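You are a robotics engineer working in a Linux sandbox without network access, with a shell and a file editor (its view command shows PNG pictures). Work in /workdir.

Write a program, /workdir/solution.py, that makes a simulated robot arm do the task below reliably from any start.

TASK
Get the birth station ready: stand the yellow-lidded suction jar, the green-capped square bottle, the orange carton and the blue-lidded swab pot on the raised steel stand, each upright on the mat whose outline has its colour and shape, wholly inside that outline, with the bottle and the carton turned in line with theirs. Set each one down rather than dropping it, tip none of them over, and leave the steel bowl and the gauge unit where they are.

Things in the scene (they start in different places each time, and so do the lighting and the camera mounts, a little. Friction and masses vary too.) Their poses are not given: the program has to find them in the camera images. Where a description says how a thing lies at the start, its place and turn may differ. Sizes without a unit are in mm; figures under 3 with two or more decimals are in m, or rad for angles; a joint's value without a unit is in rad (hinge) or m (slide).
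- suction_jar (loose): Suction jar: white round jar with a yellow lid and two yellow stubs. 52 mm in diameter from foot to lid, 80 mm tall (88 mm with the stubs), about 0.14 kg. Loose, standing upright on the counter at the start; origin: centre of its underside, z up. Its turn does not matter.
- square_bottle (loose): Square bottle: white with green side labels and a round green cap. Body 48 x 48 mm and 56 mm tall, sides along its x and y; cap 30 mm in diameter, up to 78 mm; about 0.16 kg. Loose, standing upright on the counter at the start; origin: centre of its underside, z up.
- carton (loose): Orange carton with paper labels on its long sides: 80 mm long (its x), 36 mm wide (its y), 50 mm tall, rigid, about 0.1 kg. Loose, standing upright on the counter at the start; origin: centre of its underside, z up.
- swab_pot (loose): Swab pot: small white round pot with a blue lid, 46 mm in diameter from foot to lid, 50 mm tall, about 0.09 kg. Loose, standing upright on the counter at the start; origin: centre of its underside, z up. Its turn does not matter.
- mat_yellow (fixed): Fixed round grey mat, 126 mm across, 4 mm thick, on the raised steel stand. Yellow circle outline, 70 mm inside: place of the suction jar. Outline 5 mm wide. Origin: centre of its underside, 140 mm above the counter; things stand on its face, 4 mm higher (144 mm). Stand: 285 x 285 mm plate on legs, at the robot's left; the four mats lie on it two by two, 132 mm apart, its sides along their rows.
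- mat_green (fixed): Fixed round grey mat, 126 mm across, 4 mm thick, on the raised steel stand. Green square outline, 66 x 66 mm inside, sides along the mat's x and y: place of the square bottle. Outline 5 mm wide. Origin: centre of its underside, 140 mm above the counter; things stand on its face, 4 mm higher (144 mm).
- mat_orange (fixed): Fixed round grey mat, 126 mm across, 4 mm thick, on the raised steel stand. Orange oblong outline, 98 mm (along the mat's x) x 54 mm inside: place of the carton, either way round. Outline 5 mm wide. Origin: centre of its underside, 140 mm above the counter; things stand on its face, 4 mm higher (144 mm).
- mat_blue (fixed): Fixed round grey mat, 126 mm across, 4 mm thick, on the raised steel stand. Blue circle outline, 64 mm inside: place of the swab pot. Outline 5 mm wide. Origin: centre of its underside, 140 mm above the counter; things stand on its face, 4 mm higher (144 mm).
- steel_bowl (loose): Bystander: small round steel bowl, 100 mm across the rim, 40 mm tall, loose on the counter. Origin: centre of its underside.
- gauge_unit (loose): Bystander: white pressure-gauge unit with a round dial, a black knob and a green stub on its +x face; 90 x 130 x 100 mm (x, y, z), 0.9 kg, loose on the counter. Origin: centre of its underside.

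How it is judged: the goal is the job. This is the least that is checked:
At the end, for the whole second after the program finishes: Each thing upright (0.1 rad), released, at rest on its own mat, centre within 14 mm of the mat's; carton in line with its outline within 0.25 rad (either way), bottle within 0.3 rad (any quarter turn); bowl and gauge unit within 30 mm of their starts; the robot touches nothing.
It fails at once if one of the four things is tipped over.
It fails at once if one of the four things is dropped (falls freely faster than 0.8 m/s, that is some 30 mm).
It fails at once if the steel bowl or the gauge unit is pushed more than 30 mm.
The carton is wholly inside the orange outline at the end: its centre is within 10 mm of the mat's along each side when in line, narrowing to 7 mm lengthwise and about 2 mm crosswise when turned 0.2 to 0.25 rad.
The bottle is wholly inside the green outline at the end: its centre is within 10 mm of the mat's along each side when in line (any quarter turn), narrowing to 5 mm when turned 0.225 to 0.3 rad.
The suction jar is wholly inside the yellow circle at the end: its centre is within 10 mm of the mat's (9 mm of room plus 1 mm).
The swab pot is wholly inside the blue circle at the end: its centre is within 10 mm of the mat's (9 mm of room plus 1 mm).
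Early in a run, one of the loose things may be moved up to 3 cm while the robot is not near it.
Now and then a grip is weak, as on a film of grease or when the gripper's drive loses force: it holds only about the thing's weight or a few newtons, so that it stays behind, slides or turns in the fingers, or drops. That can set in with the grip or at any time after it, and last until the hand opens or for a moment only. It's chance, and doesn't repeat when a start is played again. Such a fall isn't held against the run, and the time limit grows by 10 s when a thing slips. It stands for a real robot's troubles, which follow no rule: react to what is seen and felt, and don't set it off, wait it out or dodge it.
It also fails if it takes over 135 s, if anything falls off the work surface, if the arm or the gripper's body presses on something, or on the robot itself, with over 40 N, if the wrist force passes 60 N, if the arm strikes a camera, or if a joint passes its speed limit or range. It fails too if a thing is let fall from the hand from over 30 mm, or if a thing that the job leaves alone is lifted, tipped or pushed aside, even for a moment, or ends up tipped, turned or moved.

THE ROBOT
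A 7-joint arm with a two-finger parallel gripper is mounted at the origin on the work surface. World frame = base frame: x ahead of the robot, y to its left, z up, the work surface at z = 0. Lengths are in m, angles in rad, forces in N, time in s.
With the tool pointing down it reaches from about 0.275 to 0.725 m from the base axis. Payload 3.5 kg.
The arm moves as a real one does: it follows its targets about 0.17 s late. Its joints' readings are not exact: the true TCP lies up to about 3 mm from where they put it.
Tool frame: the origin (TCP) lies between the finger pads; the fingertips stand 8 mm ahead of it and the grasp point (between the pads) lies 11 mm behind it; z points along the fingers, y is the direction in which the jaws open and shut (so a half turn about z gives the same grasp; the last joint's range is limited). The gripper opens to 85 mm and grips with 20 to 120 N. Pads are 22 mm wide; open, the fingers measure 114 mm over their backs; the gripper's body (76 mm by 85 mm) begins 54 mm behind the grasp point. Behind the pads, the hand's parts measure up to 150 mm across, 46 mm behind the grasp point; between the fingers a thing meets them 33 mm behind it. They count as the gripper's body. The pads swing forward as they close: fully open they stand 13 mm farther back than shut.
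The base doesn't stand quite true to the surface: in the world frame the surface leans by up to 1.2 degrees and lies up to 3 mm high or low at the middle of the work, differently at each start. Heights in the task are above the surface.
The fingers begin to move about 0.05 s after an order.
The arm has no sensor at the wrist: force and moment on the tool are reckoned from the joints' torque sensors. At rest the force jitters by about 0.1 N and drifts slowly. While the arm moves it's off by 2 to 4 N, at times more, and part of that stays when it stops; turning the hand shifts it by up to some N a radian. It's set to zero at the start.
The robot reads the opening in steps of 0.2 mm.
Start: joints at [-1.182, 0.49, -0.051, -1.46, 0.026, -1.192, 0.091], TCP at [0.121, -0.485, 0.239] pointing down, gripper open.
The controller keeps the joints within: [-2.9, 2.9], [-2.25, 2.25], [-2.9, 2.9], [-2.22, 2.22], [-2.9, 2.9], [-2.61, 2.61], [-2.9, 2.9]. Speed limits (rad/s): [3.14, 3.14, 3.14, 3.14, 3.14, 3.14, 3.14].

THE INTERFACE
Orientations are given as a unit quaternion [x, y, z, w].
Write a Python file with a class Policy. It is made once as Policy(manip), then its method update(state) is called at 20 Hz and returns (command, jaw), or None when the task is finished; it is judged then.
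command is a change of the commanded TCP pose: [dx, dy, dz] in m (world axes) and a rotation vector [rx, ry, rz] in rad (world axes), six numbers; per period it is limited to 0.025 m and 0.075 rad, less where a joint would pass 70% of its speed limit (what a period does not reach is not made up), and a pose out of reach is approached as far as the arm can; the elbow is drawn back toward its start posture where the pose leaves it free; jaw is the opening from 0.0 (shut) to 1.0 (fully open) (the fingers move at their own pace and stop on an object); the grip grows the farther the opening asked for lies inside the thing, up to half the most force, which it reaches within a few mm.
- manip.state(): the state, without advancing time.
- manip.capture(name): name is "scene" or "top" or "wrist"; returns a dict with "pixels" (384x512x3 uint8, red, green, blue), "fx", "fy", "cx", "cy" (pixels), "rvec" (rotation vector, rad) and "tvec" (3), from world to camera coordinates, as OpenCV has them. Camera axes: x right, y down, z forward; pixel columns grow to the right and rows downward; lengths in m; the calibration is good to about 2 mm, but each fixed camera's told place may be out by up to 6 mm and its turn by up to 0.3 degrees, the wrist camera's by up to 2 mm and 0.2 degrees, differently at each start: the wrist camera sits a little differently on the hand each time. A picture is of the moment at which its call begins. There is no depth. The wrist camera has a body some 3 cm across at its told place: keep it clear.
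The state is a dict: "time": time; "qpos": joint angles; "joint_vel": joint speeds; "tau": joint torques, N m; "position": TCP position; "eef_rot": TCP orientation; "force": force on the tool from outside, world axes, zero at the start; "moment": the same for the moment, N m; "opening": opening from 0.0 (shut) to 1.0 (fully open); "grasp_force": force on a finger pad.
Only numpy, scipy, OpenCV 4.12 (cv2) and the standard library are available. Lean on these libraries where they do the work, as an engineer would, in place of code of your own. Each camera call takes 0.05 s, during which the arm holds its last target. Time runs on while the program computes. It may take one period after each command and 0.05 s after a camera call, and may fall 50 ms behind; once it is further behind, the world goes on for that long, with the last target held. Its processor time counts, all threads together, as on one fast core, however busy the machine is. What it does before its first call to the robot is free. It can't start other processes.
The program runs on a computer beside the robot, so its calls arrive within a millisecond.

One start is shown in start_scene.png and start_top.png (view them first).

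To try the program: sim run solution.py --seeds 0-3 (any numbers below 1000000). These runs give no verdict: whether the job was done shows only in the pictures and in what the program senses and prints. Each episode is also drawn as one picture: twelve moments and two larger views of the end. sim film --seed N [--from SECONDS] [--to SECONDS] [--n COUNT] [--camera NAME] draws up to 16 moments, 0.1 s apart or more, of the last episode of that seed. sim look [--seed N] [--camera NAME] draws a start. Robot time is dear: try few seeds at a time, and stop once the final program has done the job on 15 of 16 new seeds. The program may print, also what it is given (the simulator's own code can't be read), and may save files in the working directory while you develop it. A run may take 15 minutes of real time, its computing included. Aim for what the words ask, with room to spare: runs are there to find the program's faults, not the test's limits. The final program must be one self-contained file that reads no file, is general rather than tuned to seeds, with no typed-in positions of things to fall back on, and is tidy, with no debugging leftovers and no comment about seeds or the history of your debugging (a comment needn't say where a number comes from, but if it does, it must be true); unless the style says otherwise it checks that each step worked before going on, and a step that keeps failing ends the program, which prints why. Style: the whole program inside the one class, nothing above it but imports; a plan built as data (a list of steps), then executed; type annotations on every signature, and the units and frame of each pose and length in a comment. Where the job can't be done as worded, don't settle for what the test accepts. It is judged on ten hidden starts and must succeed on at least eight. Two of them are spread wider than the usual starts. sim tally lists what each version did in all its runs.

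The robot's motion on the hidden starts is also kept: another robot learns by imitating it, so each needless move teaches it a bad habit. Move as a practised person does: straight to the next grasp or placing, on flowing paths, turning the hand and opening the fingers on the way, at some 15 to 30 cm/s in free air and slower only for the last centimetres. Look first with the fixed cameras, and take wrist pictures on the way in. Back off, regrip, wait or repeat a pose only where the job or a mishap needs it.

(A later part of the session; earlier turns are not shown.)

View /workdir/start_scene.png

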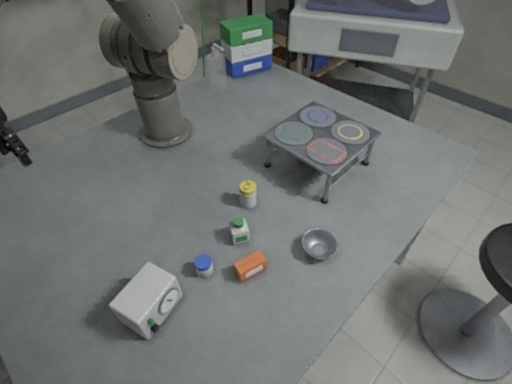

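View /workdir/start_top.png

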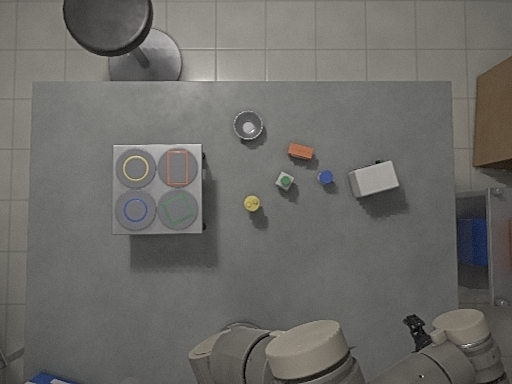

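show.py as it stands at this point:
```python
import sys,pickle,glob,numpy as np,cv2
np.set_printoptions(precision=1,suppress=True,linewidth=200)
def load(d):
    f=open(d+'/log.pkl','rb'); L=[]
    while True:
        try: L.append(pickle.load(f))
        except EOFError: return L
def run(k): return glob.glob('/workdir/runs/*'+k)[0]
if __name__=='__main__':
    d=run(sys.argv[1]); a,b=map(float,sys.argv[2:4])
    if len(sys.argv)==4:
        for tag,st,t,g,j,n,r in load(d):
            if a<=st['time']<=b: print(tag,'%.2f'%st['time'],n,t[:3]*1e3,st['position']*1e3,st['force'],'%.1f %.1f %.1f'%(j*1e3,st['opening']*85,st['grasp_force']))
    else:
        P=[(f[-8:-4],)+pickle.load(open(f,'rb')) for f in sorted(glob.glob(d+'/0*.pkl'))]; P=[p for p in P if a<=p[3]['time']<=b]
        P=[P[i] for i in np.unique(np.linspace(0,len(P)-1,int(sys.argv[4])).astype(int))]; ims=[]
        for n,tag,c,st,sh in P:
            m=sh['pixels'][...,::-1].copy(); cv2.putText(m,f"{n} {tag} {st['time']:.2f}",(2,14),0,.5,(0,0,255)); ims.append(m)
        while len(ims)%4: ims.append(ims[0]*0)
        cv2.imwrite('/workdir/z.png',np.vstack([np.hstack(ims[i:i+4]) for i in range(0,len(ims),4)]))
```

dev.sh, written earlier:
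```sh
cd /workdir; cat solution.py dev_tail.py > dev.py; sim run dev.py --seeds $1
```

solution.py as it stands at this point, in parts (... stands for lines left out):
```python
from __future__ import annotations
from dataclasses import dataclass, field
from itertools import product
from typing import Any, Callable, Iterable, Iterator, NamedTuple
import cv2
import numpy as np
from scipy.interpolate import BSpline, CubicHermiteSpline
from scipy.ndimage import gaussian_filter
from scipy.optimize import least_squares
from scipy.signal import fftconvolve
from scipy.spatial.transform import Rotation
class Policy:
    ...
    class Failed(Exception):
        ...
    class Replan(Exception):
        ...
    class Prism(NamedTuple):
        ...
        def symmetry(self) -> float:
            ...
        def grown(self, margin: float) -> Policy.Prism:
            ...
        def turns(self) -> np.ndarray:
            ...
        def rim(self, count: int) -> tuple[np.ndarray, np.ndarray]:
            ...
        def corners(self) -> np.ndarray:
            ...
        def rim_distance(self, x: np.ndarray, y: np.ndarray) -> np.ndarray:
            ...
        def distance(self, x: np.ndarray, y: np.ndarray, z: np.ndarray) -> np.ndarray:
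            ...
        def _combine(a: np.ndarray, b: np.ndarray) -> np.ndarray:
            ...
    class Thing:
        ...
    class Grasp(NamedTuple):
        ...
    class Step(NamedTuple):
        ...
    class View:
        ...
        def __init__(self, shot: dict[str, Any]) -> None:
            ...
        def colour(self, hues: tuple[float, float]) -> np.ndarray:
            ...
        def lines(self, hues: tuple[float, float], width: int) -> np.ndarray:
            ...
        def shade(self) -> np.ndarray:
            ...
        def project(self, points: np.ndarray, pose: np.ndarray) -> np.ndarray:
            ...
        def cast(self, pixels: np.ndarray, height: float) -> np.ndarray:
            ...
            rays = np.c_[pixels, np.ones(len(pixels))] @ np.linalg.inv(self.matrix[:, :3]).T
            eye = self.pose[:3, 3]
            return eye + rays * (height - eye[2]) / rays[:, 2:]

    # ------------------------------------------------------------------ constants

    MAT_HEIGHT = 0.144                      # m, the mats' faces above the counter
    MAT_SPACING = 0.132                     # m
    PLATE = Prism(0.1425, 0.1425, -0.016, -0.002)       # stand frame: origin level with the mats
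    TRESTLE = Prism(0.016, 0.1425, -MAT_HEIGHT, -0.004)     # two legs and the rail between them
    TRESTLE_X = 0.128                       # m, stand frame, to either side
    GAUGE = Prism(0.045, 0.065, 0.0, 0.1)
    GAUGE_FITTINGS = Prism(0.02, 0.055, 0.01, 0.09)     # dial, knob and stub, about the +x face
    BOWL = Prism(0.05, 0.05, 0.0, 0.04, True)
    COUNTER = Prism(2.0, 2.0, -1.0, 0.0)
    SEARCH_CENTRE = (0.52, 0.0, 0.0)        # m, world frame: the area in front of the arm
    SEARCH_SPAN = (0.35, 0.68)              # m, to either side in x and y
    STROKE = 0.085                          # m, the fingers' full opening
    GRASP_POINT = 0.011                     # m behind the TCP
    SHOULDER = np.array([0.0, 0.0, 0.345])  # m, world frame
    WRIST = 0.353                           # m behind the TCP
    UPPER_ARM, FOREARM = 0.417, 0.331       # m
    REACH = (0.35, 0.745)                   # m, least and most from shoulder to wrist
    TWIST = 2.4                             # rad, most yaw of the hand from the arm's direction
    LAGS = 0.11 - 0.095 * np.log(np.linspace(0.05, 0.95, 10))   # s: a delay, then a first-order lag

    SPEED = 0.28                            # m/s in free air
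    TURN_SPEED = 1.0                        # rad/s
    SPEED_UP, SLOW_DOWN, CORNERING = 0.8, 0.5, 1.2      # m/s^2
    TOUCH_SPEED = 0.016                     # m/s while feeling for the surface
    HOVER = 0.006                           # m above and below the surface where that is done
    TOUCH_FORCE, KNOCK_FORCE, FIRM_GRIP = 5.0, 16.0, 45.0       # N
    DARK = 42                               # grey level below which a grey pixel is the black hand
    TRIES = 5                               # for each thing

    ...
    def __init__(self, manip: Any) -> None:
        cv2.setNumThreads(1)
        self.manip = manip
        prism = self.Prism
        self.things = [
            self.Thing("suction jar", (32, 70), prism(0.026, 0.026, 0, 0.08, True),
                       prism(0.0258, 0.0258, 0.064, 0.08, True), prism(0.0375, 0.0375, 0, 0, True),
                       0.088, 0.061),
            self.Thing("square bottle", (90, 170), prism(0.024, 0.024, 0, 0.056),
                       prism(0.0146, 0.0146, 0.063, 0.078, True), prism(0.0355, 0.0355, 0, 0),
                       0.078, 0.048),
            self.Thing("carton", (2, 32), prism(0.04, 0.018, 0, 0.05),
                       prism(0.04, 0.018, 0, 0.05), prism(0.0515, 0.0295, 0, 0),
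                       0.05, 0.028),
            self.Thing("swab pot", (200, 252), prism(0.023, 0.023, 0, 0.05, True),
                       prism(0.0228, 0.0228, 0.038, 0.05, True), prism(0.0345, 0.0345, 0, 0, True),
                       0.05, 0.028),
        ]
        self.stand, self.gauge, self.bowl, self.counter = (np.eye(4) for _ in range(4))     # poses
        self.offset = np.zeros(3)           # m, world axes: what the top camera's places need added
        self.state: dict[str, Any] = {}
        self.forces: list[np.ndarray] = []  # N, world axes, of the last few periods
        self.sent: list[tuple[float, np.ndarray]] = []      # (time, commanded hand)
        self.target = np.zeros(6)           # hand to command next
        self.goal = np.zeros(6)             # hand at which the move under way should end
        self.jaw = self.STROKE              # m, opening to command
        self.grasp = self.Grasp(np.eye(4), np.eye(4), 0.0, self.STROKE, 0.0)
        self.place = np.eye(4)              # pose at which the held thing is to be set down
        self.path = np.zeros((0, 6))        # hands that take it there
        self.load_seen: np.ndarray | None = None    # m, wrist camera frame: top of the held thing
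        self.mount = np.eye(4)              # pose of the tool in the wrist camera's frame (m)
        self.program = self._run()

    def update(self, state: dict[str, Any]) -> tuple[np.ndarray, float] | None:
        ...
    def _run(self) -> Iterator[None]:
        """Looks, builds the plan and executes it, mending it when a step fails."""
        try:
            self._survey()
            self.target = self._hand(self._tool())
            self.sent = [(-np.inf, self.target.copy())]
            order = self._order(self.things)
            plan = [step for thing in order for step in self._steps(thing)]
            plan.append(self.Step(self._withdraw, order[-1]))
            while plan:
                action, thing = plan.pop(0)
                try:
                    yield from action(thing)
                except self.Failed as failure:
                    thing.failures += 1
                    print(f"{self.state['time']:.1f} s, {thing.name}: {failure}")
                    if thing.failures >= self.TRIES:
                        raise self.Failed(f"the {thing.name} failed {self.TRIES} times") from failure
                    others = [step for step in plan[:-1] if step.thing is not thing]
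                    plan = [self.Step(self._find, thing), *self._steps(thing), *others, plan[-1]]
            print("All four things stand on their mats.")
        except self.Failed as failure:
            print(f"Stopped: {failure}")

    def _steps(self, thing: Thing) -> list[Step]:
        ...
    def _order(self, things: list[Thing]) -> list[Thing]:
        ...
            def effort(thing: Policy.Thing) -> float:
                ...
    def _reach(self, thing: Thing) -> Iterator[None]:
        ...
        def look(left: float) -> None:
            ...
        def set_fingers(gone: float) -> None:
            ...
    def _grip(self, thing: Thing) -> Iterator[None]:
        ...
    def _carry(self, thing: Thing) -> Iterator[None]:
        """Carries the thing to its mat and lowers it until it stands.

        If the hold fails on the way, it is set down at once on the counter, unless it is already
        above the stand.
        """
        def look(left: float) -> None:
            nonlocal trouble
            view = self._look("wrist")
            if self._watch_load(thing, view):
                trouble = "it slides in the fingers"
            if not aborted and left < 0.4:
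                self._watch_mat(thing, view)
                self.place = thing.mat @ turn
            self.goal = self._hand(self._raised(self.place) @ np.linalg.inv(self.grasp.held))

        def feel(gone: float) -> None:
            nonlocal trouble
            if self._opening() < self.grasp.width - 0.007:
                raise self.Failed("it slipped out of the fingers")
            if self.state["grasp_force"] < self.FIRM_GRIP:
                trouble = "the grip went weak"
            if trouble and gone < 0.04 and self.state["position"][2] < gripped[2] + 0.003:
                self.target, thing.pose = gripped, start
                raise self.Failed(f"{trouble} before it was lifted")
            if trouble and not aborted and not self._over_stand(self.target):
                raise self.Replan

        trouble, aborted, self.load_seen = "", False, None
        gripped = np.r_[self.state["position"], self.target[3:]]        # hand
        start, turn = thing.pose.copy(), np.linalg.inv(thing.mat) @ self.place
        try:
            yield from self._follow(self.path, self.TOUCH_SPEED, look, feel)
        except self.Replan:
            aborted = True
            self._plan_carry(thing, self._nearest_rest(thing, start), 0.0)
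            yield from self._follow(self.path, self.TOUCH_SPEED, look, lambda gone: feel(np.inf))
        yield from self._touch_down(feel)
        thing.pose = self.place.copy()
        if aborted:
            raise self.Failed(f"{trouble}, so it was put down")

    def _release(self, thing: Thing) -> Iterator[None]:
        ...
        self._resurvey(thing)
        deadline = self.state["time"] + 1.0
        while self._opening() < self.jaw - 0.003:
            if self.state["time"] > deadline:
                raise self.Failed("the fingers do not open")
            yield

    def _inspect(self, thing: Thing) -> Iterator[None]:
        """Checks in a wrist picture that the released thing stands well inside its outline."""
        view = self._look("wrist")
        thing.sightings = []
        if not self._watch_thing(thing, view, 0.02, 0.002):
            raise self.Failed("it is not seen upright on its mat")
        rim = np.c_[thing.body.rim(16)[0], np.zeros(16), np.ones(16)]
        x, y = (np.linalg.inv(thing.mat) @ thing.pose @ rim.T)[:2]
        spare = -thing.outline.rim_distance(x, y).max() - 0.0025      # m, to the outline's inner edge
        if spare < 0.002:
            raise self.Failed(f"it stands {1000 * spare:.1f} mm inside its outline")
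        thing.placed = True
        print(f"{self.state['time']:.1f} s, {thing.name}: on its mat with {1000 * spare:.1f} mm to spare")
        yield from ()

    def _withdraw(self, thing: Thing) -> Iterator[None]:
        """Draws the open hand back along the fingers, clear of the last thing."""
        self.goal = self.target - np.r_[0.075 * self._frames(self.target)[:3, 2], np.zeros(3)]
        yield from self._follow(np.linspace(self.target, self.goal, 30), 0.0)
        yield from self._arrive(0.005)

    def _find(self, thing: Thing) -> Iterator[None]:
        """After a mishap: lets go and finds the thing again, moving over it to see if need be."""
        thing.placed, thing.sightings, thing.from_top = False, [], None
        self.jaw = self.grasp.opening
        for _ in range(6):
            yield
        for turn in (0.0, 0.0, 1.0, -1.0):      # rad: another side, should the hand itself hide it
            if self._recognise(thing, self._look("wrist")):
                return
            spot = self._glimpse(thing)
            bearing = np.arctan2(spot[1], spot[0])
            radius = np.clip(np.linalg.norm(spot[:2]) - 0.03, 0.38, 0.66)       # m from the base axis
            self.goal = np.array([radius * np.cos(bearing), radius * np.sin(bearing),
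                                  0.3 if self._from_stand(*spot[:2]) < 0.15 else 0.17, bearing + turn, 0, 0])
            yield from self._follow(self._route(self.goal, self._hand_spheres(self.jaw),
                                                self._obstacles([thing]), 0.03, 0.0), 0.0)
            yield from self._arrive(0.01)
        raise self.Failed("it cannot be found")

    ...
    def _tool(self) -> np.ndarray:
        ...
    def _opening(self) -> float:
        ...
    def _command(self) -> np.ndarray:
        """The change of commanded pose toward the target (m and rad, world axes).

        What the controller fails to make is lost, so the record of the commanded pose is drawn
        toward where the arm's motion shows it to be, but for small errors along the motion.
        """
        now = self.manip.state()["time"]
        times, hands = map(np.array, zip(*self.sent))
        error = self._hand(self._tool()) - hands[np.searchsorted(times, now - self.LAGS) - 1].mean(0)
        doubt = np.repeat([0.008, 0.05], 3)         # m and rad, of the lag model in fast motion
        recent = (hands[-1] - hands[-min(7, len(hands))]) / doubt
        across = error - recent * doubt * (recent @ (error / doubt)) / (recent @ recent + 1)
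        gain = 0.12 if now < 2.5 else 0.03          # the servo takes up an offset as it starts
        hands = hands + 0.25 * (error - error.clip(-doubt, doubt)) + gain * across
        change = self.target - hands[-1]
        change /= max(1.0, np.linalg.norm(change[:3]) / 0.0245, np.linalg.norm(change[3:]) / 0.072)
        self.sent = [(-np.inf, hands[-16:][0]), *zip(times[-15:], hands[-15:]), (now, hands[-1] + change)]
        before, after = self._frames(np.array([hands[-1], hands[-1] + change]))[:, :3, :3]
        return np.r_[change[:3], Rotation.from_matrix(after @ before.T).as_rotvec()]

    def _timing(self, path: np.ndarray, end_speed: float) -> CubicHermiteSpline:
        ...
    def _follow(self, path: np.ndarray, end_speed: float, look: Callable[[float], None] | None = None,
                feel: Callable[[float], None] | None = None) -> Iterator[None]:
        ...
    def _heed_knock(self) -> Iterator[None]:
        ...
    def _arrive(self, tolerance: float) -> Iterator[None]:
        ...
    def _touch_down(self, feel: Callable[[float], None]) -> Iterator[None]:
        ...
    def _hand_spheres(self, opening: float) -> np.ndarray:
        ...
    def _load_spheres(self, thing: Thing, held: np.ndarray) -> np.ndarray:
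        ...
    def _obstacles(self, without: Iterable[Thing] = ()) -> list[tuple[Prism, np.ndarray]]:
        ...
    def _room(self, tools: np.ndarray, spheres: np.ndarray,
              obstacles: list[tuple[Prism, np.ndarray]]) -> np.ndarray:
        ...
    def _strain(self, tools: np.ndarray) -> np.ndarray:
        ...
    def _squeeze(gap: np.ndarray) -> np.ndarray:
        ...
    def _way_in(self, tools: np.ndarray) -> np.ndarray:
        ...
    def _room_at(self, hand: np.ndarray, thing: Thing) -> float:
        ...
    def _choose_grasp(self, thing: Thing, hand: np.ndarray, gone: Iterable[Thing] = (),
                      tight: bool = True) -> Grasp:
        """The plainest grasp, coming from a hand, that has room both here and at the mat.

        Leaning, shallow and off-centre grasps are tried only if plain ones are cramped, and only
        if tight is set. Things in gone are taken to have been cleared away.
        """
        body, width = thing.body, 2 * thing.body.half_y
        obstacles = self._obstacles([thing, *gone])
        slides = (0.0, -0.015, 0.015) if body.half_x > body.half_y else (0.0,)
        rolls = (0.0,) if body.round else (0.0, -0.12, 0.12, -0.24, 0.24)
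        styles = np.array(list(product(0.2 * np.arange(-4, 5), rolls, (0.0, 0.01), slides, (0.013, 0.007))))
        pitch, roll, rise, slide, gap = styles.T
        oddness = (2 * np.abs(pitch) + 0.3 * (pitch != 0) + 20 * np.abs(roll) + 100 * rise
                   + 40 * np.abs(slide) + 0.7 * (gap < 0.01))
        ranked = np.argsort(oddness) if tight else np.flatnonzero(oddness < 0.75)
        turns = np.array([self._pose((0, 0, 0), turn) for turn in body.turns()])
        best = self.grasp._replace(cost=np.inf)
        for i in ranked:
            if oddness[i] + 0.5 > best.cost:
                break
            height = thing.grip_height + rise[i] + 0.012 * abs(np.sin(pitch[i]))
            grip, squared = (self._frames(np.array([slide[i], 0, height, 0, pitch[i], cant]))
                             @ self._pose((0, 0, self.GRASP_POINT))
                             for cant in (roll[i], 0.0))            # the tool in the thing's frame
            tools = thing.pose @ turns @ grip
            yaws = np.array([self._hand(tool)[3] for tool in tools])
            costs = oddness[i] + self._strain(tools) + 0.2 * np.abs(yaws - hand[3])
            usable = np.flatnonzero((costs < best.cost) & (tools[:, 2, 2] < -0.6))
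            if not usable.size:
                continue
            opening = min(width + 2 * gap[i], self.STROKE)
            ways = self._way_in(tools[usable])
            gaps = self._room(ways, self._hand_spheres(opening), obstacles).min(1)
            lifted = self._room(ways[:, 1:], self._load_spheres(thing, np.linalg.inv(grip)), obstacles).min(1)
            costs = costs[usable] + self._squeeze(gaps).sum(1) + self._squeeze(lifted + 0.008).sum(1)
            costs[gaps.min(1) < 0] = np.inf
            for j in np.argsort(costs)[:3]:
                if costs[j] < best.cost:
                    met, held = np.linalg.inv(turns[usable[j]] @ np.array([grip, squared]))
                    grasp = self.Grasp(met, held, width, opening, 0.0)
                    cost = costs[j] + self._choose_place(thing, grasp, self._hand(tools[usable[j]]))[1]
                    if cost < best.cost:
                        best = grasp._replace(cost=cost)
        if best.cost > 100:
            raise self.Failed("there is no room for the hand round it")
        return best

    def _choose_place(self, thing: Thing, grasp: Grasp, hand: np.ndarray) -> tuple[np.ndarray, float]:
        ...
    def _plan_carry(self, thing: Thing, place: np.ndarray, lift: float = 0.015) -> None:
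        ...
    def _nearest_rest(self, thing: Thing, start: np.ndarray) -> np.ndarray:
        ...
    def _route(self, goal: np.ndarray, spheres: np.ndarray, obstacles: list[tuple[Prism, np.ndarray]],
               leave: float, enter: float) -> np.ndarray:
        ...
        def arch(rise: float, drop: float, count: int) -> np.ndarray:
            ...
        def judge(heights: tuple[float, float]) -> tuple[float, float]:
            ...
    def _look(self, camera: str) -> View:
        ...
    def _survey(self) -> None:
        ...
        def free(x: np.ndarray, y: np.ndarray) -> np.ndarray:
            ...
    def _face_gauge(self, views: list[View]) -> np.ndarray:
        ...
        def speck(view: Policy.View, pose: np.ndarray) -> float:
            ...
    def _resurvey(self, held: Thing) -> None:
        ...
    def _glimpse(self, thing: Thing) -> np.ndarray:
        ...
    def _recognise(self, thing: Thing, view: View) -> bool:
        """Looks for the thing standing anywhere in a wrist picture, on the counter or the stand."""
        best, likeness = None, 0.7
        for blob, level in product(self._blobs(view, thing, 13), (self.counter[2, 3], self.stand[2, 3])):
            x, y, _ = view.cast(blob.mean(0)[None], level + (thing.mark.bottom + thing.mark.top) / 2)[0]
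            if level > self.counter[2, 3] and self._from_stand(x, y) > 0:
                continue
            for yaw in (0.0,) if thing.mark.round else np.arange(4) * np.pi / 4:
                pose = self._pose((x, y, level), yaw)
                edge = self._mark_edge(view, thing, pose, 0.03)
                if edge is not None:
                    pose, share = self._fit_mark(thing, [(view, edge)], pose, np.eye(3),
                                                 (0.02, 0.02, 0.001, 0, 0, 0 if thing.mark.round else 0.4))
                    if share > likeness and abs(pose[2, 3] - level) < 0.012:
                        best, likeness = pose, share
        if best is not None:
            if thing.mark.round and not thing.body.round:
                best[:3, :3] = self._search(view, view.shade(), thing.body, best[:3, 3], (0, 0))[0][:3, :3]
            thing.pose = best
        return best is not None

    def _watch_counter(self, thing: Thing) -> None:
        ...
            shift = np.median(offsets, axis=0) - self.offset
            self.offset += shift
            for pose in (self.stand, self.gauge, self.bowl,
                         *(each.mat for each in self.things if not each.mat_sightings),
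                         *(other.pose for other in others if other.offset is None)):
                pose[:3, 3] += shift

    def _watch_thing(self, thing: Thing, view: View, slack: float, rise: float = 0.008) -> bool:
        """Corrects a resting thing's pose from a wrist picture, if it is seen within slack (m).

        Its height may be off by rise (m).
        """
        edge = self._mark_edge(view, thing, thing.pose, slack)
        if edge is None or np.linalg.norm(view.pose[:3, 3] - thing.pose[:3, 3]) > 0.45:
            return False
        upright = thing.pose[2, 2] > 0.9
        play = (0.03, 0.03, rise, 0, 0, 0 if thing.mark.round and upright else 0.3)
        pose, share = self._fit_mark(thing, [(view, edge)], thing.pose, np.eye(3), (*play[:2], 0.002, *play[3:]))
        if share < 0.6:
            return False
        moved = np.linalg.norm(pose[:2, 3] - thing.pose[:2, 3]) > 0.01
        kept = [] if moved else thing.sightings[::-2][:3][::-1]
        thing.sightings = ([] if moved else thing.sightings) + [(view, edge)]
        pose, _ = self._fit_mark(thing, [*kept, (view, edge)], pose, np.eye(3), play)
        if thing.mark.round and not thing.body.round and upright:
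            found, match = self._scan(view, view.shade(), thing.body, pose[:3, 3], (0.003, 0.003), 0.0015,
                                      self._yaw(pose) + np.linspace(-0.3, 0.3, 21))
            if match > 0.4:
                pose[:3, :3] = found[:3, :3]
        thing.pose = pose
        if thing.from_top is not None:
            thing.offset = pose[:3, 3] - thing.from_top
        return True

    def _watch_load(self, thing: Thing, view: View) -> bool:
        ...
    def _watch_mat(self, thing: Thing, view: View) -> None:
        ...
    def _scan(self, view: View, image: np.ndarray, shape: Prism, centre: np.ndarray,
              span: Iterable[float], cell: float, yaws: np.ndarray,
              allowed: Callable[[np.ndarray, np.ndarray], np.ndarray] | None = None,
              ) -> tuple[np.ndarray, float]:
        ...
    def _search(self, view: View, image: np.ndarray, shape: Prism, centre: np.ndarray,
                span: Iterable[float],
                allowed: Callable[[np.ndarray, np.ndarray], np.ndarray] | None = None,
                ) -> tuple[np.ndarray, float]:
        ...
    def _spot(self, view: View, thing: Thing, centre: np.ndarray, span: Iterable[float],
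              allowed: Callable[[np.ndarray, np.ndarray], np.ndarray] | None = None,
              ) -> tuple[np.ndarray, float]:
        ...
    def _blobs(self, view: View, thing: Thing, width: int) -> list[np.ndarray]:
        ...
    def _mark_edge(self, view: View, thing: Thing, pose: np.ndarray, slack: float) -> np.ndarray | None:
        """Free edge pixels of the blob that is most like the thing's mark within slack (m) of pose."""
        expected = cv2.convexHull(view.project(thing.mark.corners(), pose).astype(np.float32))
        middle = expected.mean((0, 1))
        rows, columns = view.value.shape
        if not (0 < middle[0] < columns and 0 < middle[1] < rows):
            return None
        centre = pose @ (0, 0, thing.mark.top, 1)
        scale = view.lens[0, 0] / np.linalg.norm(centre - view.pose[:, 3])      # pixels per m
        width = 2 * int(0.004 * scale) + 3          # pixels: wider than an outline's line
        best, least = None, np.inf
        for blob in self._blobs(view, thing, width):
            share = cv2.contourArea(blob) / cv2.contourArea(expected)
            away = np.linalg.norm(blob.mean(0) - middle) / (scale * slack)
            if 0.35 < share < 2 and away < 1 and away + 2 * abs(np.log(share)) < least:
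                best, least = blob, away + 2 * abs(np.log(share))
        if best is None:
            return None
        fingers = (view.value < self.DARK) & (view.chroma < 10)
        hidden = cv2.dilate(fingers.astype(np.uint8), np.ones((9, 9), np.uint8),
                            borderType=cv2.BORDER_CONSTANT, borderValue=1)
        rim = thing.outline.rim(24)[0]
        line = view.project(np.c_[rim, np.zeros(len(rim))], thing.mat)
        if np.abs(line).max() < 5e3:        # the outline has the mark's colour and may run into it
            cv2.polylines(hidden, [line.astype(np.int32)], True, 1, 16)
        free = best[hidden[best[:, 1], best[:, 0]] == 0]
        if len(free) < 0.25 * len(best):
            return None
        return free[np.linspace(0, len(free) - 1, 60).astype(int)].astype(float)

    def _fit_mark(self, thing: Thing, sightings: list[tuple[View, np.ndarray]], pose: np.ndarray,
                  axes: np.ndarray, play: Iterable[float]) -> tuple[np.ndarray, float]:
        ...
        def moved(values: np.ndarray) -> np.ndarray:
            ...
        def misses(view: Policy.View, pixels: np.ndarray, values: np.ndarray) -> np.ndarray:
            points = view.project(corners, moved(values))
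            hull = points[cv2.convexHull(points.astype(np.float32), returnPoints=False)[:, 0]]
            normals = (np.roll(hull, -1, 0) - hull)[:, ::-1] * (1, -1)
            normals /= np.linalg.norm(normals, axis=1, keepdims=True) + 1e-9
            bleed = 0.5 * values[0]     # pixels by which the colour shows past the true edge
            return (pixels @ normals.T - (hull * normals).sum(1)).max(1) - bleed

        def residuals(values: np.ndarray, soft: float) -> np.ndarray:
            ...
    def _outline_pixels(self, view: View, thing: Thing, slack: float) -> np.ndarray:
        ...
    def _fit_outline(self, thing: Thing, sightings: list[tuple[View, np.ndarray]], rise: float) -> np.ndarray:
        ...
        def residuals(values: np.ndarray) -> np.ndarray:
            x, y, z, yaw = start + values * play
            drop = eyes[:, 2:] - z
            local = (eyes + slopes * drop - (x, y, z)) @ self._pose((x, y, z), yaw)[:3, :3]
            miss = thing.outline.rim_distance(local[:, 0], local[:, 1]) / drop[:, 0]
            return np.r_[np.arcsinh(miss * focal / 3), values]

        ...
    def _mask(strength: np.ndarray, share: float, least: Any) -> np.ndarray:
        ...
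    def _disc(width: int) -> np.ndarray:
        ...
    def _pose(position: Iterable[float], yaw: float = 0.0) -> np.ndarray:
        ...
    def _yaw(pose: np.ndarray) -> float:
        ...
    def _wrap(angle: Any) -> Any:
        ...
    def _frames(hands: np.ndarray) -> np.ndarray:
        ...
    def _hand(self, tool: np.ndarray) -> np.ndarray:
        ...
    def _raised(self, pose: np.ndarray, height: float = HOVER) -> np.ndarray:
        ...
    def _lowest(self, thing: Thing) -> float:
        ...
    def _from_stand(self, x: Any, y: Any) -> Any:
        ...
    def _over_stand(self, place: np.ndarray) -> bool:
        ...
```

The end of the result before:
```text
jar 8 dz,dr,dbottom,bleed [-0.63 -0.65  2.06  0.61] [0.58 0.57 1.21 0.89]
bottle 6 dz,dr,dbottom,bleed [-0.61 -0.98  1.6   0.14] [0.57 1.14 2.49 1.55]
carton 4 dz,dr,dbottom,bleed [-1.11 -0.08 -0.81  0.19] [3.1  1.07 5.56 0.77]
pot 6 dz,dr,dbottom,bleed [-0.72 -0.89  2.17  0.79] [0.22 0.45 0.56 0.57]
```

```bash
cd /workdir; python3 - <<'E'
exec(open('/workdir/ed.py').read())
rep("prism(0.0258, 0.0258, 0.064,","prism(0.0254, 0.0254, 0.0655,"); rep("prism(0.0146, 0.0146, 0.063,","prism(0.014, 0.014, 0.064,"); rep("prism(0.0228, 0.0228, 0.038,","prism(0.0222, 0.0222, 0.0395,")
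rep("bleed = 0.5 * values[0]     #","bleed = 0.4 + 0.5 * values[0]       #")
rep('''        gain = 0.12 if now < 2.5 else 0.03          # the servo takes up an offset as it starts
        hands = hands + 0.25 * (error - error.clip(-doubt, doubt)) + gain * across
''','''        hands = hands + 0.12 * across + 0.2 * (error - error.clip(-doubt, doubt))
''')
rep("CORNERING = 0.8, 0.5, 1.2","CORNERING = 0.6, 0.5, 1.2")
between("        rim = thing.outline.rim(24)[0]","        if len(free) <",'''        free = best[hidden[best[:, 1], best[:, 0]] == 0]
        rim = thing.outline.rim(24)[0]
        line = view.project(np.c_[rim, np.zeros(len(rim))], thing.mat).clip(-5e3, 5e3)
        cv2.polylines(hidden, [line.astype(np.int32)], True, 1, 16)     # an outline may run into the mark
        clear = free[hidden[free[:, 1], free[:, 0]] == 0]
        free = clear if len(clear) > 0.4 * len(best) else free
''')
rep("len(free) < 0.25 * len(best)","len(free) < 0.35 * len(best)")
between("    def _inspect(","    def _withdraw",'''    def _inspect(self, thing: Thing) -> Iterator[None]:
        """Checks in a wrist picture that the released thing stands well inside its outline."""
        thing.sightings = []
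        if not self._watch_thing(thing, self._look("wrist"), 0.02):
            raise self.Failed("it is not seen upright on its mat")
        if not self._accept(thing):
            raise self.Failed("it does not stand well inside its outline")
        yield from ()

    def _accept(self, thing: Thing) -> bool:
        """Counts the thing as placed if its pose is upright and well inside its outline."""
        rim = np.c_[thing.body.rim(16)[0], np.zeros(16), np.ones(16)]
        x, y, z, _ = np.linalg.inv(thing.mat) @ thing.pose @ rim.T
        spare = -thing.outline.rim_distance(x, y).max() - 0.0025      # m, to the outline's inner edge
        thing.placed = bool(spare > 0.003 and np.abs(z).max() < 0.012)
        if thing.placed:
            print(f"{self.state['time']:.1f} s, {thing.name}: on its mat, {1000 * spare:.1f} mm to spare")
        return thing.placed

''')
rep('''                action, thing = plan.pop(0)
''','''                action, thing = plan.pop(0)
                if thing.placed and plan:       # found standing in its place after a mishap
                    continue
''')
rep('''            if self._recognise(thing, self._look("wrist")):
''','''            if self._recognise(thing, self._look("wrist")):
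                self._accept(thing)
''')
rep("for yaw in (0.0,) if thing.mark.round else","for yaw in (self.target[3],) if thing.mark.round else")
rep("(0.02, 0.02, 0.001, 0, 0, 0 if","(0.02, 0.02, 0.0005, 0, 0, 0 if")
rep('''            costs = oddness[i] + self._strain(tools) + 0.2 * np.abs(yaws - hand[3])
''','''            there = (np.linalg.norm(tools[:, :3, 3] - hand[:3], axis=1) < 0.015) & (np.abs(yaws - hand[3]) < 0.1)
            costs = oddness[i] + self._strain(tools) + 0.2 * np.abs(yaws - hand[3]) - 0.5 * there
''')
rep("view: View, slack: float, rise: float = 0.008) -> bool:","view: View, slack: float) -> bool:")
rep('''if it is seen within slack (m).

        Its height may be off by rise (m).
        """''','''if it is seen within slack (m)."""''')
rep('''        play = (0.03, 0.03, rise, 0, 0, 0 if thing.mark.round and upright else 0.3)
        pose, share = self._fit_mark(thing, [(view, edge)], thing.pose, np.eye(3), (*play[:2], 0.002, *play[3:]))
''','''        turn = 0 if thing.mark.round and upright else 0.3
        pose, share = self._fit_mark(thing, [(view, edge)], thing.pose, np.eye(3), (0.03, 0.03, 0.001, 0, 0, turn))
''')
rep('''        pose, _ = self._fit_mark(thing, [*kept, (view, edge)], pose, np.eye(3), play)
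''','''        if kept:        # pictures from several places also give its height
            pose, _ = self._fit_mark(thing, [*kept, (view, edge)], pose, np.eye(3), (0.03, 0.03, 0.005, 0, 0, turn))
''')
save()
E
bash dev.sh 1-5
```

```text
seed 1: ran (34.35 s, 1.2 s of it while the program computed)
  peaks (forces smoothed over 0.04 s; joint_speed as a share of its limit): {'wrist_N': 12.29, 'joint_speed': 0.26}
  printed:
    /workdir/runs/1799218662618049887
       4.03 bottle_grip hand [ 0.566 -0.375  0.038 -1.309 -0.    -0.   ] cost 0.4 held [-1.5 -0.  39.8] n 5 0 ('off', array([ 4.3, -9.8,  1.3]))
       8.81 bottle_carry hand [ 0.388  0.355  0.187  0.186  0.    -0.   ] cost 0.4 held [-1.5 -1.7 39.8] n 5 8 dz -3.0
    9.1 s, square bottle: on its mat, 4.8 mm to spare
       9.06 bottle_inspect hand [ 0.388  0.355  0.187  0.186  0.    -0.   ] cost 0.4 held [-1.5 -1.7 39.8] n 1 8 ('err', array([ 4.2, -0.5, -0.4]), -0.0)
       12.45 jar_grip hand [ 0.545 -0.031  0.052  0.262  0.    -0.   ] cost 0.0 held [-0.2 -0.  50.2] n 7 0 ('off', array([  0.5, -12.5,   1.8]))
       15.50 jar_carry hand [ 0.404  0.224  0.198  0.262  0.    -0.   ] cost 0.0 held [-0.2 -1.3 50.2] n 7 6 dz -2.9
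    15.8 s, suction jar: on its mat, 5.9 mm to spare
       15.75 jar_inspect hand [ 0.404  0.224  0.198  0.262  0.    -0.   ] cost 0.0 held [-0.2 -1.3 50.2] n 1 6 ('err', array([ 2.9,  1. , -0.7]), 0.0)
       18.90 pot_grip hand [ 0.5   -0.088  0.021  0.262  0.    -0.   ] cost 0.1 held [-0.7 -0.  18.6] n 6 0 ('off', array([  0.9, -12. ,   2.1]))
       22.50 pot_carry hand [ 0.518  0.372  0.165  0.262  0.    -0.   ] cost 0.1 held [-0.7 -1.3 18.6] n 6 6 dz -1.7
    22.8 s, swab pot: on its mat, 6.2 mm to spare
       22.75 pot_inspect hand [ 0.518  0.372  0.165  0.262  0.    -0.   ] cost 0.1 held [-0.7 -1.3 18.6] n 1 6 ('err', array([2.6, 1.1, 0.5]), 0.0)
       26.60 carton_grip hand [ 0.549 -0.197  0.021 -1.261 -0.    -0.   ] cost 1.3 held [-1.2 -0.  15.9] n 5 0 ('off', array([  2.7, -11.5,   2.3]))
       30.00 carton_carry hand [ 0.536  0.242  0.164  0.061 -0.    -0.   ] cost 1.3 held [-1.2 -1.2 15.9] n 5 5 dz -0.5
    30.2 s, carton: it is not seen upright on its mat
    32.1 s, carton: on its mat, 8.6 mm to spare
       found [0.535 0.243 0.146] [0. 0. 1.]
    All four things stand on their mats.
seed 2: ran (37.46 s, 1.06 s of it while the program computed)
  peaks (forces smoothed over 0.04 s; joint_speed as a share of its limit): {'wrist_N': 17.53, 'joint_speed': 0.46}
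  printed:
    /workdir/runs/1799218662606245624
       3.76 pot_grip hand [ 0.359 -0.271  0.015 -0.785 -0.    -0.   ] cost 0.4 held [ 0.8 -0.  17.3] n 6 0 ('off', array([-9.9, -1.2, -2.4]))
       7.16 pot_carry hand [ 0.469  0.173  0.166 -0.524 -0.    -0.   ] cost 0.4 held [ 0.8  0.2 17.3] n 6 4 dz -2.3
    7.4 s, swab pot: on its mat, 5.7 mm to spare
       7.41 pot_inspect hand [ 0.469  0.173  0.166 -0.524 -0.    -0.   ] cost 0.4 held [ 0.8  0.2 17.3] n 1 4 ('err', array([ 3.2, -0.7, -0.7]), 15.0)
       10.36 jar_grip hand [ 0.546 -0.135  0.049 -0.    -0.    -0.   ] cost 0.1 held [ 0.  -0.  50.5] n 7 0 ('off', array([-10.8,  -3.7,  -1.2]))
    12.0 s, suction jar: the grip went weak, so it was put down
       found [ 0.546 -0.136 -0.001] [0. 0. 1.]
       13.01 jar_grip hand [ 0.546 -0.136  0.049  0.    -0.    -0.   ] cost -0.5 held [-1.1 -0.  50.8] n 2 0 ('off', array([-10.7,  -3.4,  -1.2]))
       16.06 jar_carry hand [ 0.601  0.155  0.198 -0.     0.    -0.   ] cost -0.5 held [-1.1  0.4 50.8] n 2 6 dz -3.1
    16.3 s, suction jar: on its mat, 6.5 mm to spare
       16.31 jar_inspect hand [ 0.601  0.155  0.198 -0.     0.    -0.   ] cost -0.5 held [-1.1  0.4 50.8] n 1 6 ('err', array([ 2.5,  0.6, -1.4]), 0.0)
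       19.66 bottle_grip hand [ 0.517 -0.23   0.037 -0.674 -0.    -0.   ] cost 0.3 held [-0.8 -0.  36.9] n 6 0 ('off', array([-10.5,  -3.3,  -0.5]))
       23.61 bottle_carry hand [ 0.487  0.304  0.188 -0.616  0.    -0.   ] cost 0.3 held [-0.8  0.6 36.9] n 6 8 dz -0.7
    23.9 s, square bottle: on its mat, 7.9 mm to spare
       23.86 bottle_inspect hand [ 0.487  0.304  0.188 -0.616  0.    -0.   ] cost 0.3 held [-0.8  0.6 36.9] n 1 8 ('err', array([ 0.9, -1.1, -0.9]), 0.0)
       27.86 carton_grip hand [ 0.673 -0.244  0.018  1.148 -0.    -0.   ] cost 1.1 held [-0.2 -0.  18.1] n 6 0 ('off', array([-10.3,  -3.2,  -0.5]))
       31.71 carton_carry hand [ 0.616  0.285  0.169  0.063  0.    -0.   ] cost 1.1 held [-0.2  0.3 18.1] n 6 7 dz 0.6
    32.0 s, carton: it is not seen upright on its mat
    35.3 s, carton: on its mat, 7.7 mm to spare
       found [0.615 0.285 0.143] [0. 0. 1.]
    All four things stand on their mats.
seed 3: ran (35.07 s, 1.37 s of it while the program computed)
  peaks (forces smoothed over 0.04 s; joint_speed as a share of its limit): {'wrist_N': 14.69, 'joint_speed': 0.31}
  printed:
    /workdir/runs/1799218662638407348
       4.09 jar_grip hand [ 0.488 -0.365  0.047 -0.785 -0.    -0.   ] cost 0.2 held [-0.4 -0.  51.8] n 6 0 ('off', array([-3.5,  1.5, -3.5]))
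       8.27 jar_carry hand [ 0.539  0.219  0.196 -0.524 -0.    -0.   ] cost 0.2 held [-0.4  0.1 51.8] n 6 8 dz -2.8
    8.5 s, suction jar: on its mat, 6.2 mm to spare
       8.52 jar_inspect hand [ 0.539  0.219  0.196 -0.524 -0.    -0.   ] cost 0.2 held [-0.4  0.1 51.8] n 1 8 ('err', array([ 2.7, -0.6, -1.4]), 15.0)
       11.77 pot_grip hand [ 0.521 -0.159  0.017 -0.785 -0.    -0.   ] cost 0.3 held [-0.6 -0.  18.3] n 7 0 ('off', array([-3.5,  1.6, -0.2]))
       14.67 pot_carry hand [ 0.674  0.09   0.166 -0.785 -0.    -0.   ] cost 0.3 held [-0.6  0.1 18.3] n 7 3 dz -2.1
    14.9 s, swab pot: on its mat, 6.1 mm to spare
       14.92 pot_inspect hand [ 0.674  0.09   0.166 -0.785 -0.    -0.   ] cost 0.3 held [-0.6  0.1 18.3] n 1 3 ('err', array([ 2.3, -1.8, -0.6]), 0.0)
       17.62 bottle_grip hand [ 0.517 -0.068  0.036 -0.524 -0.    -0.   ] cost 0.7 held [ 1.2 -0.  37.9] n 9 0 ('off', array([-3.5,  1.6, -1.5]))
       20.22 bottle_carry hand [ 0.54   0.087  0.181  0.053  0.    -0.   ] cost 0.7 held [ 1.2  0.3 37.9] n 9 4 dz -3.1
    20.5 s, square bottle: on its mat, 5.5 mm to spare
       20.47 bottle_inspect hand [ 0.54   0.087  0.181  0.053  0.    -0.   ] cost 0.7 held [ 1.2  0.3 37.9] n 1 4 ('err', array([ 3.5,  0.9, -0.2]), -0.0)
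       23.67 carton_grip hand [ 0.665 -0.22   0.019  0.078 -0.    -0.   ] cost 1.2 held [13.3 -0.  19.7] n 6 0 ('off', array([-3.2,  1.5, -1.6]))
       27.27 carton_carry hand [ 0.66   0.212  0.168  0.669  0.    -0.   ] cost 1.2 held [13.3 -0.1 19.7] n 6 7 dz -2.3
    27.5 s, carton: it is not seen upright on its mat
       found [0.674 0.23  0.142] [0. 0. 1.]
       31.12 carton_grip hand [ 0.659  0.214  0.174  0.67  -0.    -0.   ] cost 0.9 held [14.4 -0.  19. ] n 4 7 ('off', array([-3.2,  1.5, -1.6]))
       32.62 carton_carry hand [ 0.659  0.212  0.176  0.666  0.    -0.   ] cost 0.9 held [14.4 -0.1 19. ] n 4 11 dz 5.2
    32.9 s, carton: on its mat, 6.6 mm to spare
       32.87 carton_inspect hand [ 0.659  0.212  0.176  0.666  0.    -0.   ] cost 0.9 held [14.4 -0.1 19. ] n 1 11 ('err', array([ 2.2, -1.1, -1.4]), -0.5)
    All four things stand on their mats.
seed 4: ran (36.59 s, 1.64 s of it while the program computed)
  peaks (forces smoothed over 0.04 s; joint_speed as a share of its limit): {'wrist_N': 16.04, 'joint_speed': 0.33}
  printed:
    /workdir/runs/1799218662562296243
       4.89 pot_grip hand [ 0.458 -0.135  0.022 -0.785 -0.    -0.   ] cost 0.4 held [ 0.3 -0.  18.6] n 7 0 ('off', array([ 2.6, -2.2,  4.5]))
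       8.74 pot_carry hand [ 0.521  0.368  0.165 -0.262 -0.    -0.   ] cost 0.4 held [ 0.3 -0.1 18.6] n 7 7 dz -2.2
    9.0 s, swab pot: on its mat, 4.9 mm to spare
       8.99 pot_inspect hand [ 0.521  0.368  0.165 -0.262 -0.    -0.   ] cost 0.4 held [ 0.3 -0.1 18.6] n 1 7 ('err', array([ 4.1, -0.6, -0.3]), 30.0)
       12.49 jar_grip hand [ 0.575 -0.124  0.053 -0.262  0.    -0.   ] cost 0.0 held [-1.4 -0.  50.2] n 6 0 ('off', array([ 3.6, -1.7,  4. ]))
       15.69 jar_carry hand [ 0.506  0.237  0.197 -0.262  0.    -0.   ] cost 0.0 held [-1.4  0.1 50.2] n 6 6 dz -2.3
    15.9 s, suction jar: on its mat, 6.2 mm to spare
       15.94 jar_inspect hand [ 0.506  0.237  0.197 -0.262  0.    -0.   ] cost 0.0 held [-1.4  0.1 50.2] n 1 6 ('err', array([ 2.8,  0.1, -0.8]), 0.0)
       19.39 bottle_grip hand [ 0.695 -0.159  0.041 -0.584 -0.    -0.   ] cost 0.2 held [-1.6 -0.  39.1] n 5 0 ('off', array([ 3.6, -1.7,  3.7]))
       22.99 bottle_carry hand [ 0.375  0.253  0.187 -0.16   0.    -0.   ] cost 0.2 held [-1.6 -0.2 39.1] n 5 5 dz -1.9
    23.2 s, square bottle: on its mat, 7.7 mm to spare
       23.24 bottle_inspect hand [ 0.375  0.253  0.187 -0.16   0.    -0.   ] cost 0.2 held [-1.6 -0.2 39.1] n 1 5 ('err', array([ 0.4, -1.3, -1.2]), 0.0)
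       27.24 carton_grip hand [ 0.566 -0.295  0.023 -0.973 -0.    -0.   ] cost 0.8 held [-2.2 -0.  18.6] n 5 0 ('off', array([ 4.4, -1.7,  3.8]))
       31.69 carton_carry hand [ 0.393  0.384  0.167 -0.31  -0.    -0.   ] cost 0.8 held [-2.2 -0.1 18.6] n 5 7 dz -1.2
    31.9 s, carton: it is not seen upright on its mat
    34.4 s, carton: on its mat, 7.7 mm to spare
       found [0.392 0.384 0.148] [0. 0. 1.]
    All four things stand on their mats.
seed 5: ran (30.07 s, 0.17 s of it while the program computed)
  peaks (forces smoothed over 0.04 s; joint_speed as a share of its limit): {'wrist_N': 15.27, 'joint_speed': 0.49}
  printed:
    /workdir/runs/1799218759199080233
       3.23 bottle_grip hand [ 0.41  -0.167  0.035 -0.957 -0.    -0.   ] cost 0.2 held [ 0.9 -0.  37.6] n 6 0 ('off', array([-1.2, -3.4, -1.7]))
       6.47 bottle_carry hand [ 0.636  0.091  0.184 -0.434  0.    -0.   ] cost 0.2 held [ 0.9  1.1 37.6] n 6 6 dz -1.5
    6.7 s, square bottle: on its mat, 6.8 mm to spare
       6.72 bottle_inspect hand [ 0.636  0.091  0.184 -0.434  0.    -0.   ] cost 0.2 held [ 0.9  1.1 37.6] n 1 6 ('err', array([ 0.7, -2.2, -0.8]), 0.0)
       10.12 pot_grip hand [ 0.521 -0.307  0.013 -0.262  0.    -0.   ] cost 0.2 held [-0.5 -0.  17.5] n 6 0 ('off', array([ 0.2, -4.2, -3.5]))
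       13.93 pot_carry hand [ 0.514  0.23   0.166 -0.262  0.    -0.   ] cost 0.2 held [-0.5  0.6 17.5] n 6 6 dz -1.6
    14.2 s, swab pot: on its mat, 5.9 mm to spare
       14.18 pot_inspect hand [ 0.514  0.23   0.166 -0.262  0.    -0.   ] cost 0.2 held [-0.5  0.6 17.5] n 1 6 ('err', array([ 3.1, -0.5, -0.1]), 0.0)
       17.12 jar_grip hand [ 0.542 -0.049  0.051  1.047 -0.    -0.   ] cost 0.4 held [ 0.2 -0.  51.5] n 7 0 ('off', array([ 1.1, -4.3, -3.1]))
       20.38 jar_carry hand [ 0.645  0.221  0.199  1.047  0.    -0.   ] cost 0.4 held [ 0.2  0.4 51.5] n 7 5 dz -1.7
    20.6 s, suction jar: on its mat, 6.5 mm to spare
       20.62 jar_inspect hand [ 0.645  0.221  0.199  1.047  0.    -0.   ] cost 0.4 held [ 0.2  0.4 51.5] n 1 5 ('err', array([ 1.6,  2. , -1. ]), 0.0)
       24.43 carton_grip hand [ 0.634 -0.313  0.026  1.702 -0.    -0.   ] cost 1.9 held [-0.2 -0.  28.6] n 6 0 ('off', array([ 1. , -4.4, -1.7]))
       27.68 carton_carry hand [ 0.505  0.099  0.176  0.411  0.    -0.   ] cost 1.9 held [-0.2  0.5 28.6] n 6 5 dz -0.6
    27.9 s, carton: on its mat, 7.9 mm to spare
       27.93 carton_inspect hand [ 0.505  0.099  0.176  0.411  0.    -0.   ] cost 1.9 held [-0.2  0.5 28.6] n 1 5 ('err', array([-1. , -0.8, -0.4]), 0.2)
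    All four things stand on their mats.
seed 1 drawn, picture: /workdir/pics/film_30_1.png
seed 2 drawn, picture: /workdir/pics/film_30_2.png
seed 3 drawn, picture: /workdir/pics/film_30_3.png
seed 4 drawn, picture: /workdir/pics/film_30_4.png
seed 5 drawn, picture: /workdir/pics/film_30_5.png
5 run
```

```bash
cd /workdir; cat > replay.py <<'E'
from show import *
from solution import Policy
import cProfile,pstats,time
d=run(sys.argv[1]); P=[pickle.load(open(f,'rb')) for f in sorted(glob.glob(d+'/0*.pkl'))]; L=load(d)
class M:
    t=0
    def state(s): return min(L,key=lambda l:abs(l[1]['time']-s.t))[1] if 0 else s.st
    def capture(s,c):
        r=min((p for p in P if p[1]==c),key=lambda p:abs(p[2]['time']-s.st['time'])); return r[3]
m=M(); m.st=L[0][1]; p=Policy(m); T=[]
pr=cProfile.Profile()
for l in L:
    m.st=l[1]; t=time.process_time(); pr.enable(); r=p.update(l[1]); pr.disable(); T.append((time.process_time()-t,l[0],l[1]['time']))
    if r is None: break
print(len(T),len(L),[(round(a*1e3),b) for a,b,c in T if a>.05])
pstats.Stats(pr).sort_stats('cumtime').print_stats(32)
E
OMP_NUM_THREADS=1 python3 replay.py 080233 | cut -c1-1500
```

```text
6.7 s, square bottle: on its mat, 6.8 mm to spare
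14.2 s, swab pot: on its mat, 5.9 mm to spare
20.6 s, suction jar: on its mat, 6.4 mm to spare
27.9 s, carton: on its mat, 7.9 mm to spare
All four things stand on their mats.
454 454 [(861, 'bottle_reach'), (58, 'bottle_reach'), (97, 'bottle_grip'), (113, 'pot_reach'), (57, 'pot_reach'), (64, 'pot_reach'), (61, 'pot_reach'), (58, 'pot_reach'), (90, 'pot_grip'), (122, 'jar_reach'), (75, 'jar_grip'), (122, 'carton_reach'), (80, 'carton_grip')]
         1301247 function calls (1299772 primitive calls) in 4.556 seconds

   Ordered by: cumulative time
   List reduced from 513 to 32 due to restriction <32>

   ncalls  tottime  percall  cumtime  percall filename:lineno(function)
      454    0.003    0.000    4.552    0.010 /workdir/solution.py:224(update)
  456/454    0.001    0.000    4.326    0.010 {built-in method builtins.next}
      454    0.001    0.000    4.325    0.010 /workdir/solution.py:235(_run)
      367    0.014    0.000    2.664    0.007 /workdir/solution.py:483(_follow)
      188    0.001    0.000    1.632    0.009 /workdir/solution.py:285(_reach)
      131    0.006    0.000    1.555    0.012 /workdir/solution.py:1032(_fit_mark)
      219    0.000    0.000    1.382    0.006 /workdir/solution.py:337(_carry)
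       56    0.001    0.000    1.340    0.024 /workdir/solution.py:343(look)
       57    0.001    0.000    1.246    0.022 /workdir/solution.py:287(look)
       49    0.002    0.000    1.160    0.024 /workdir/solution.py:862(_watch_counter)
       91    0.002    0.000    1.154    0.013 /workdir/solution.py:882(_watch_thing)
     4542    0.044    0.000    1.096    0.000 /workdir/solution.py:1060(residuals)
     5733    0.209    0.000    0.977    0.000 /workdir/solution.py:1052(misses)
       56    0.003    0.000    0.866    0.015 /workdir/solution.py:907(_watch_load)
      257    0.012    0.000    0.804    0.003 {built-in method scipy.optimize._minpack._lmder}
       47    0.026    0.001    0.724    0.015 /workdir/solution.py:943(_scan)
        1    0.000    0.000    0.658    0.658 /workdir/solution.py:760(_survey)
       17    0.001    0.000    0.646    0.038 /workdir/solution.py:976(_search)
3965/3755    0.007    0.000    0.563    0.000 {built-in method builtins.min}
```

```bash
cd /workdir; python3 - <<'E'
exec(open('/workdir/ed.py').read())
rep('''        thing.pose = self.place.copy()
''','''        thing.pose = self.place.copy()
        thing.pose[2, 3] = (self._tool() @ self.grasp.held)[2, 3]
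''')
rep("            drop = eyes[:, 2:] - z\n","            drop = eyes[:, 2:] - (z + self.OUTLINE_RISE)\n")
rep("    MAT_SPACING = 0.132 ","    OUTLINE_RISE = 0.0015                   # m by which an outline is seen above its mat's face\n    MAT_SPACING = 0.132 ")
rep("(0.03, 0.03, 0.001, 0, 0, turn)","(0.03, 0.03, 0.002, 0, 0, turn)")
save()
E
cat > ev.py <<'E'
from show import *
for d in sorted(glob.glob('runs/*')):
    L=load(d); firm=None; z=0
    for i,l in enumerate(L):
        st=l[1]
        if l[4]>st['opening']*.085-.002: firm=None; continue
        if firm is None and st['grasp_force']>50: firm=st['time']; z=st['position'][2]
        if firm and st['grasp_force']<50 and firm>0:
            print(d[-6:],l[0],'t %.2f onset %.2f rise %.0f'%(st['time'],st['time']-firm,1e3*(st['position'][2]-z)),[round(x[1]['grasp_force']) for x in L[i:i+24:2]]); firm=-1
E
python3 ev.py; python3 show.py 049887 30 30.3 1
```

View /workdir/z.png

```text
740559 bottle_carry t 3.88 onset 0.25 rise 0 [37, 28, 28, 28, 28, 28, 28, 28, 28, 28, 28, 27]
243856 bottle_carry t 13.38 onset 0.25 rise -0 [31, 5, 4, 0, 0, 0, 0, 0]
984043 pot_carry t 3.28 onset 0.25 rise 0 [14, 4, 3, 5, 0, 0, 0, 0, 0, 0, 0, 0]
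440708 bottle_carry t 17.45 onset 0.25 rise -0 [47, 8, 0, 0, 0, 0, 0, 0, 57, 64, 64, 64]
114789 pot_carry t 13.53 onset 0.25 rise 0 [47, 16, 0, 0, 0, 0, 0, 0, 0, 0, 0, 0]
245624 jar_carry t 10.61 onset 0.30 rise -0 [47, 40, 40, 40, 40, 40, 40, 40, 40, 39, 40, 40]
```

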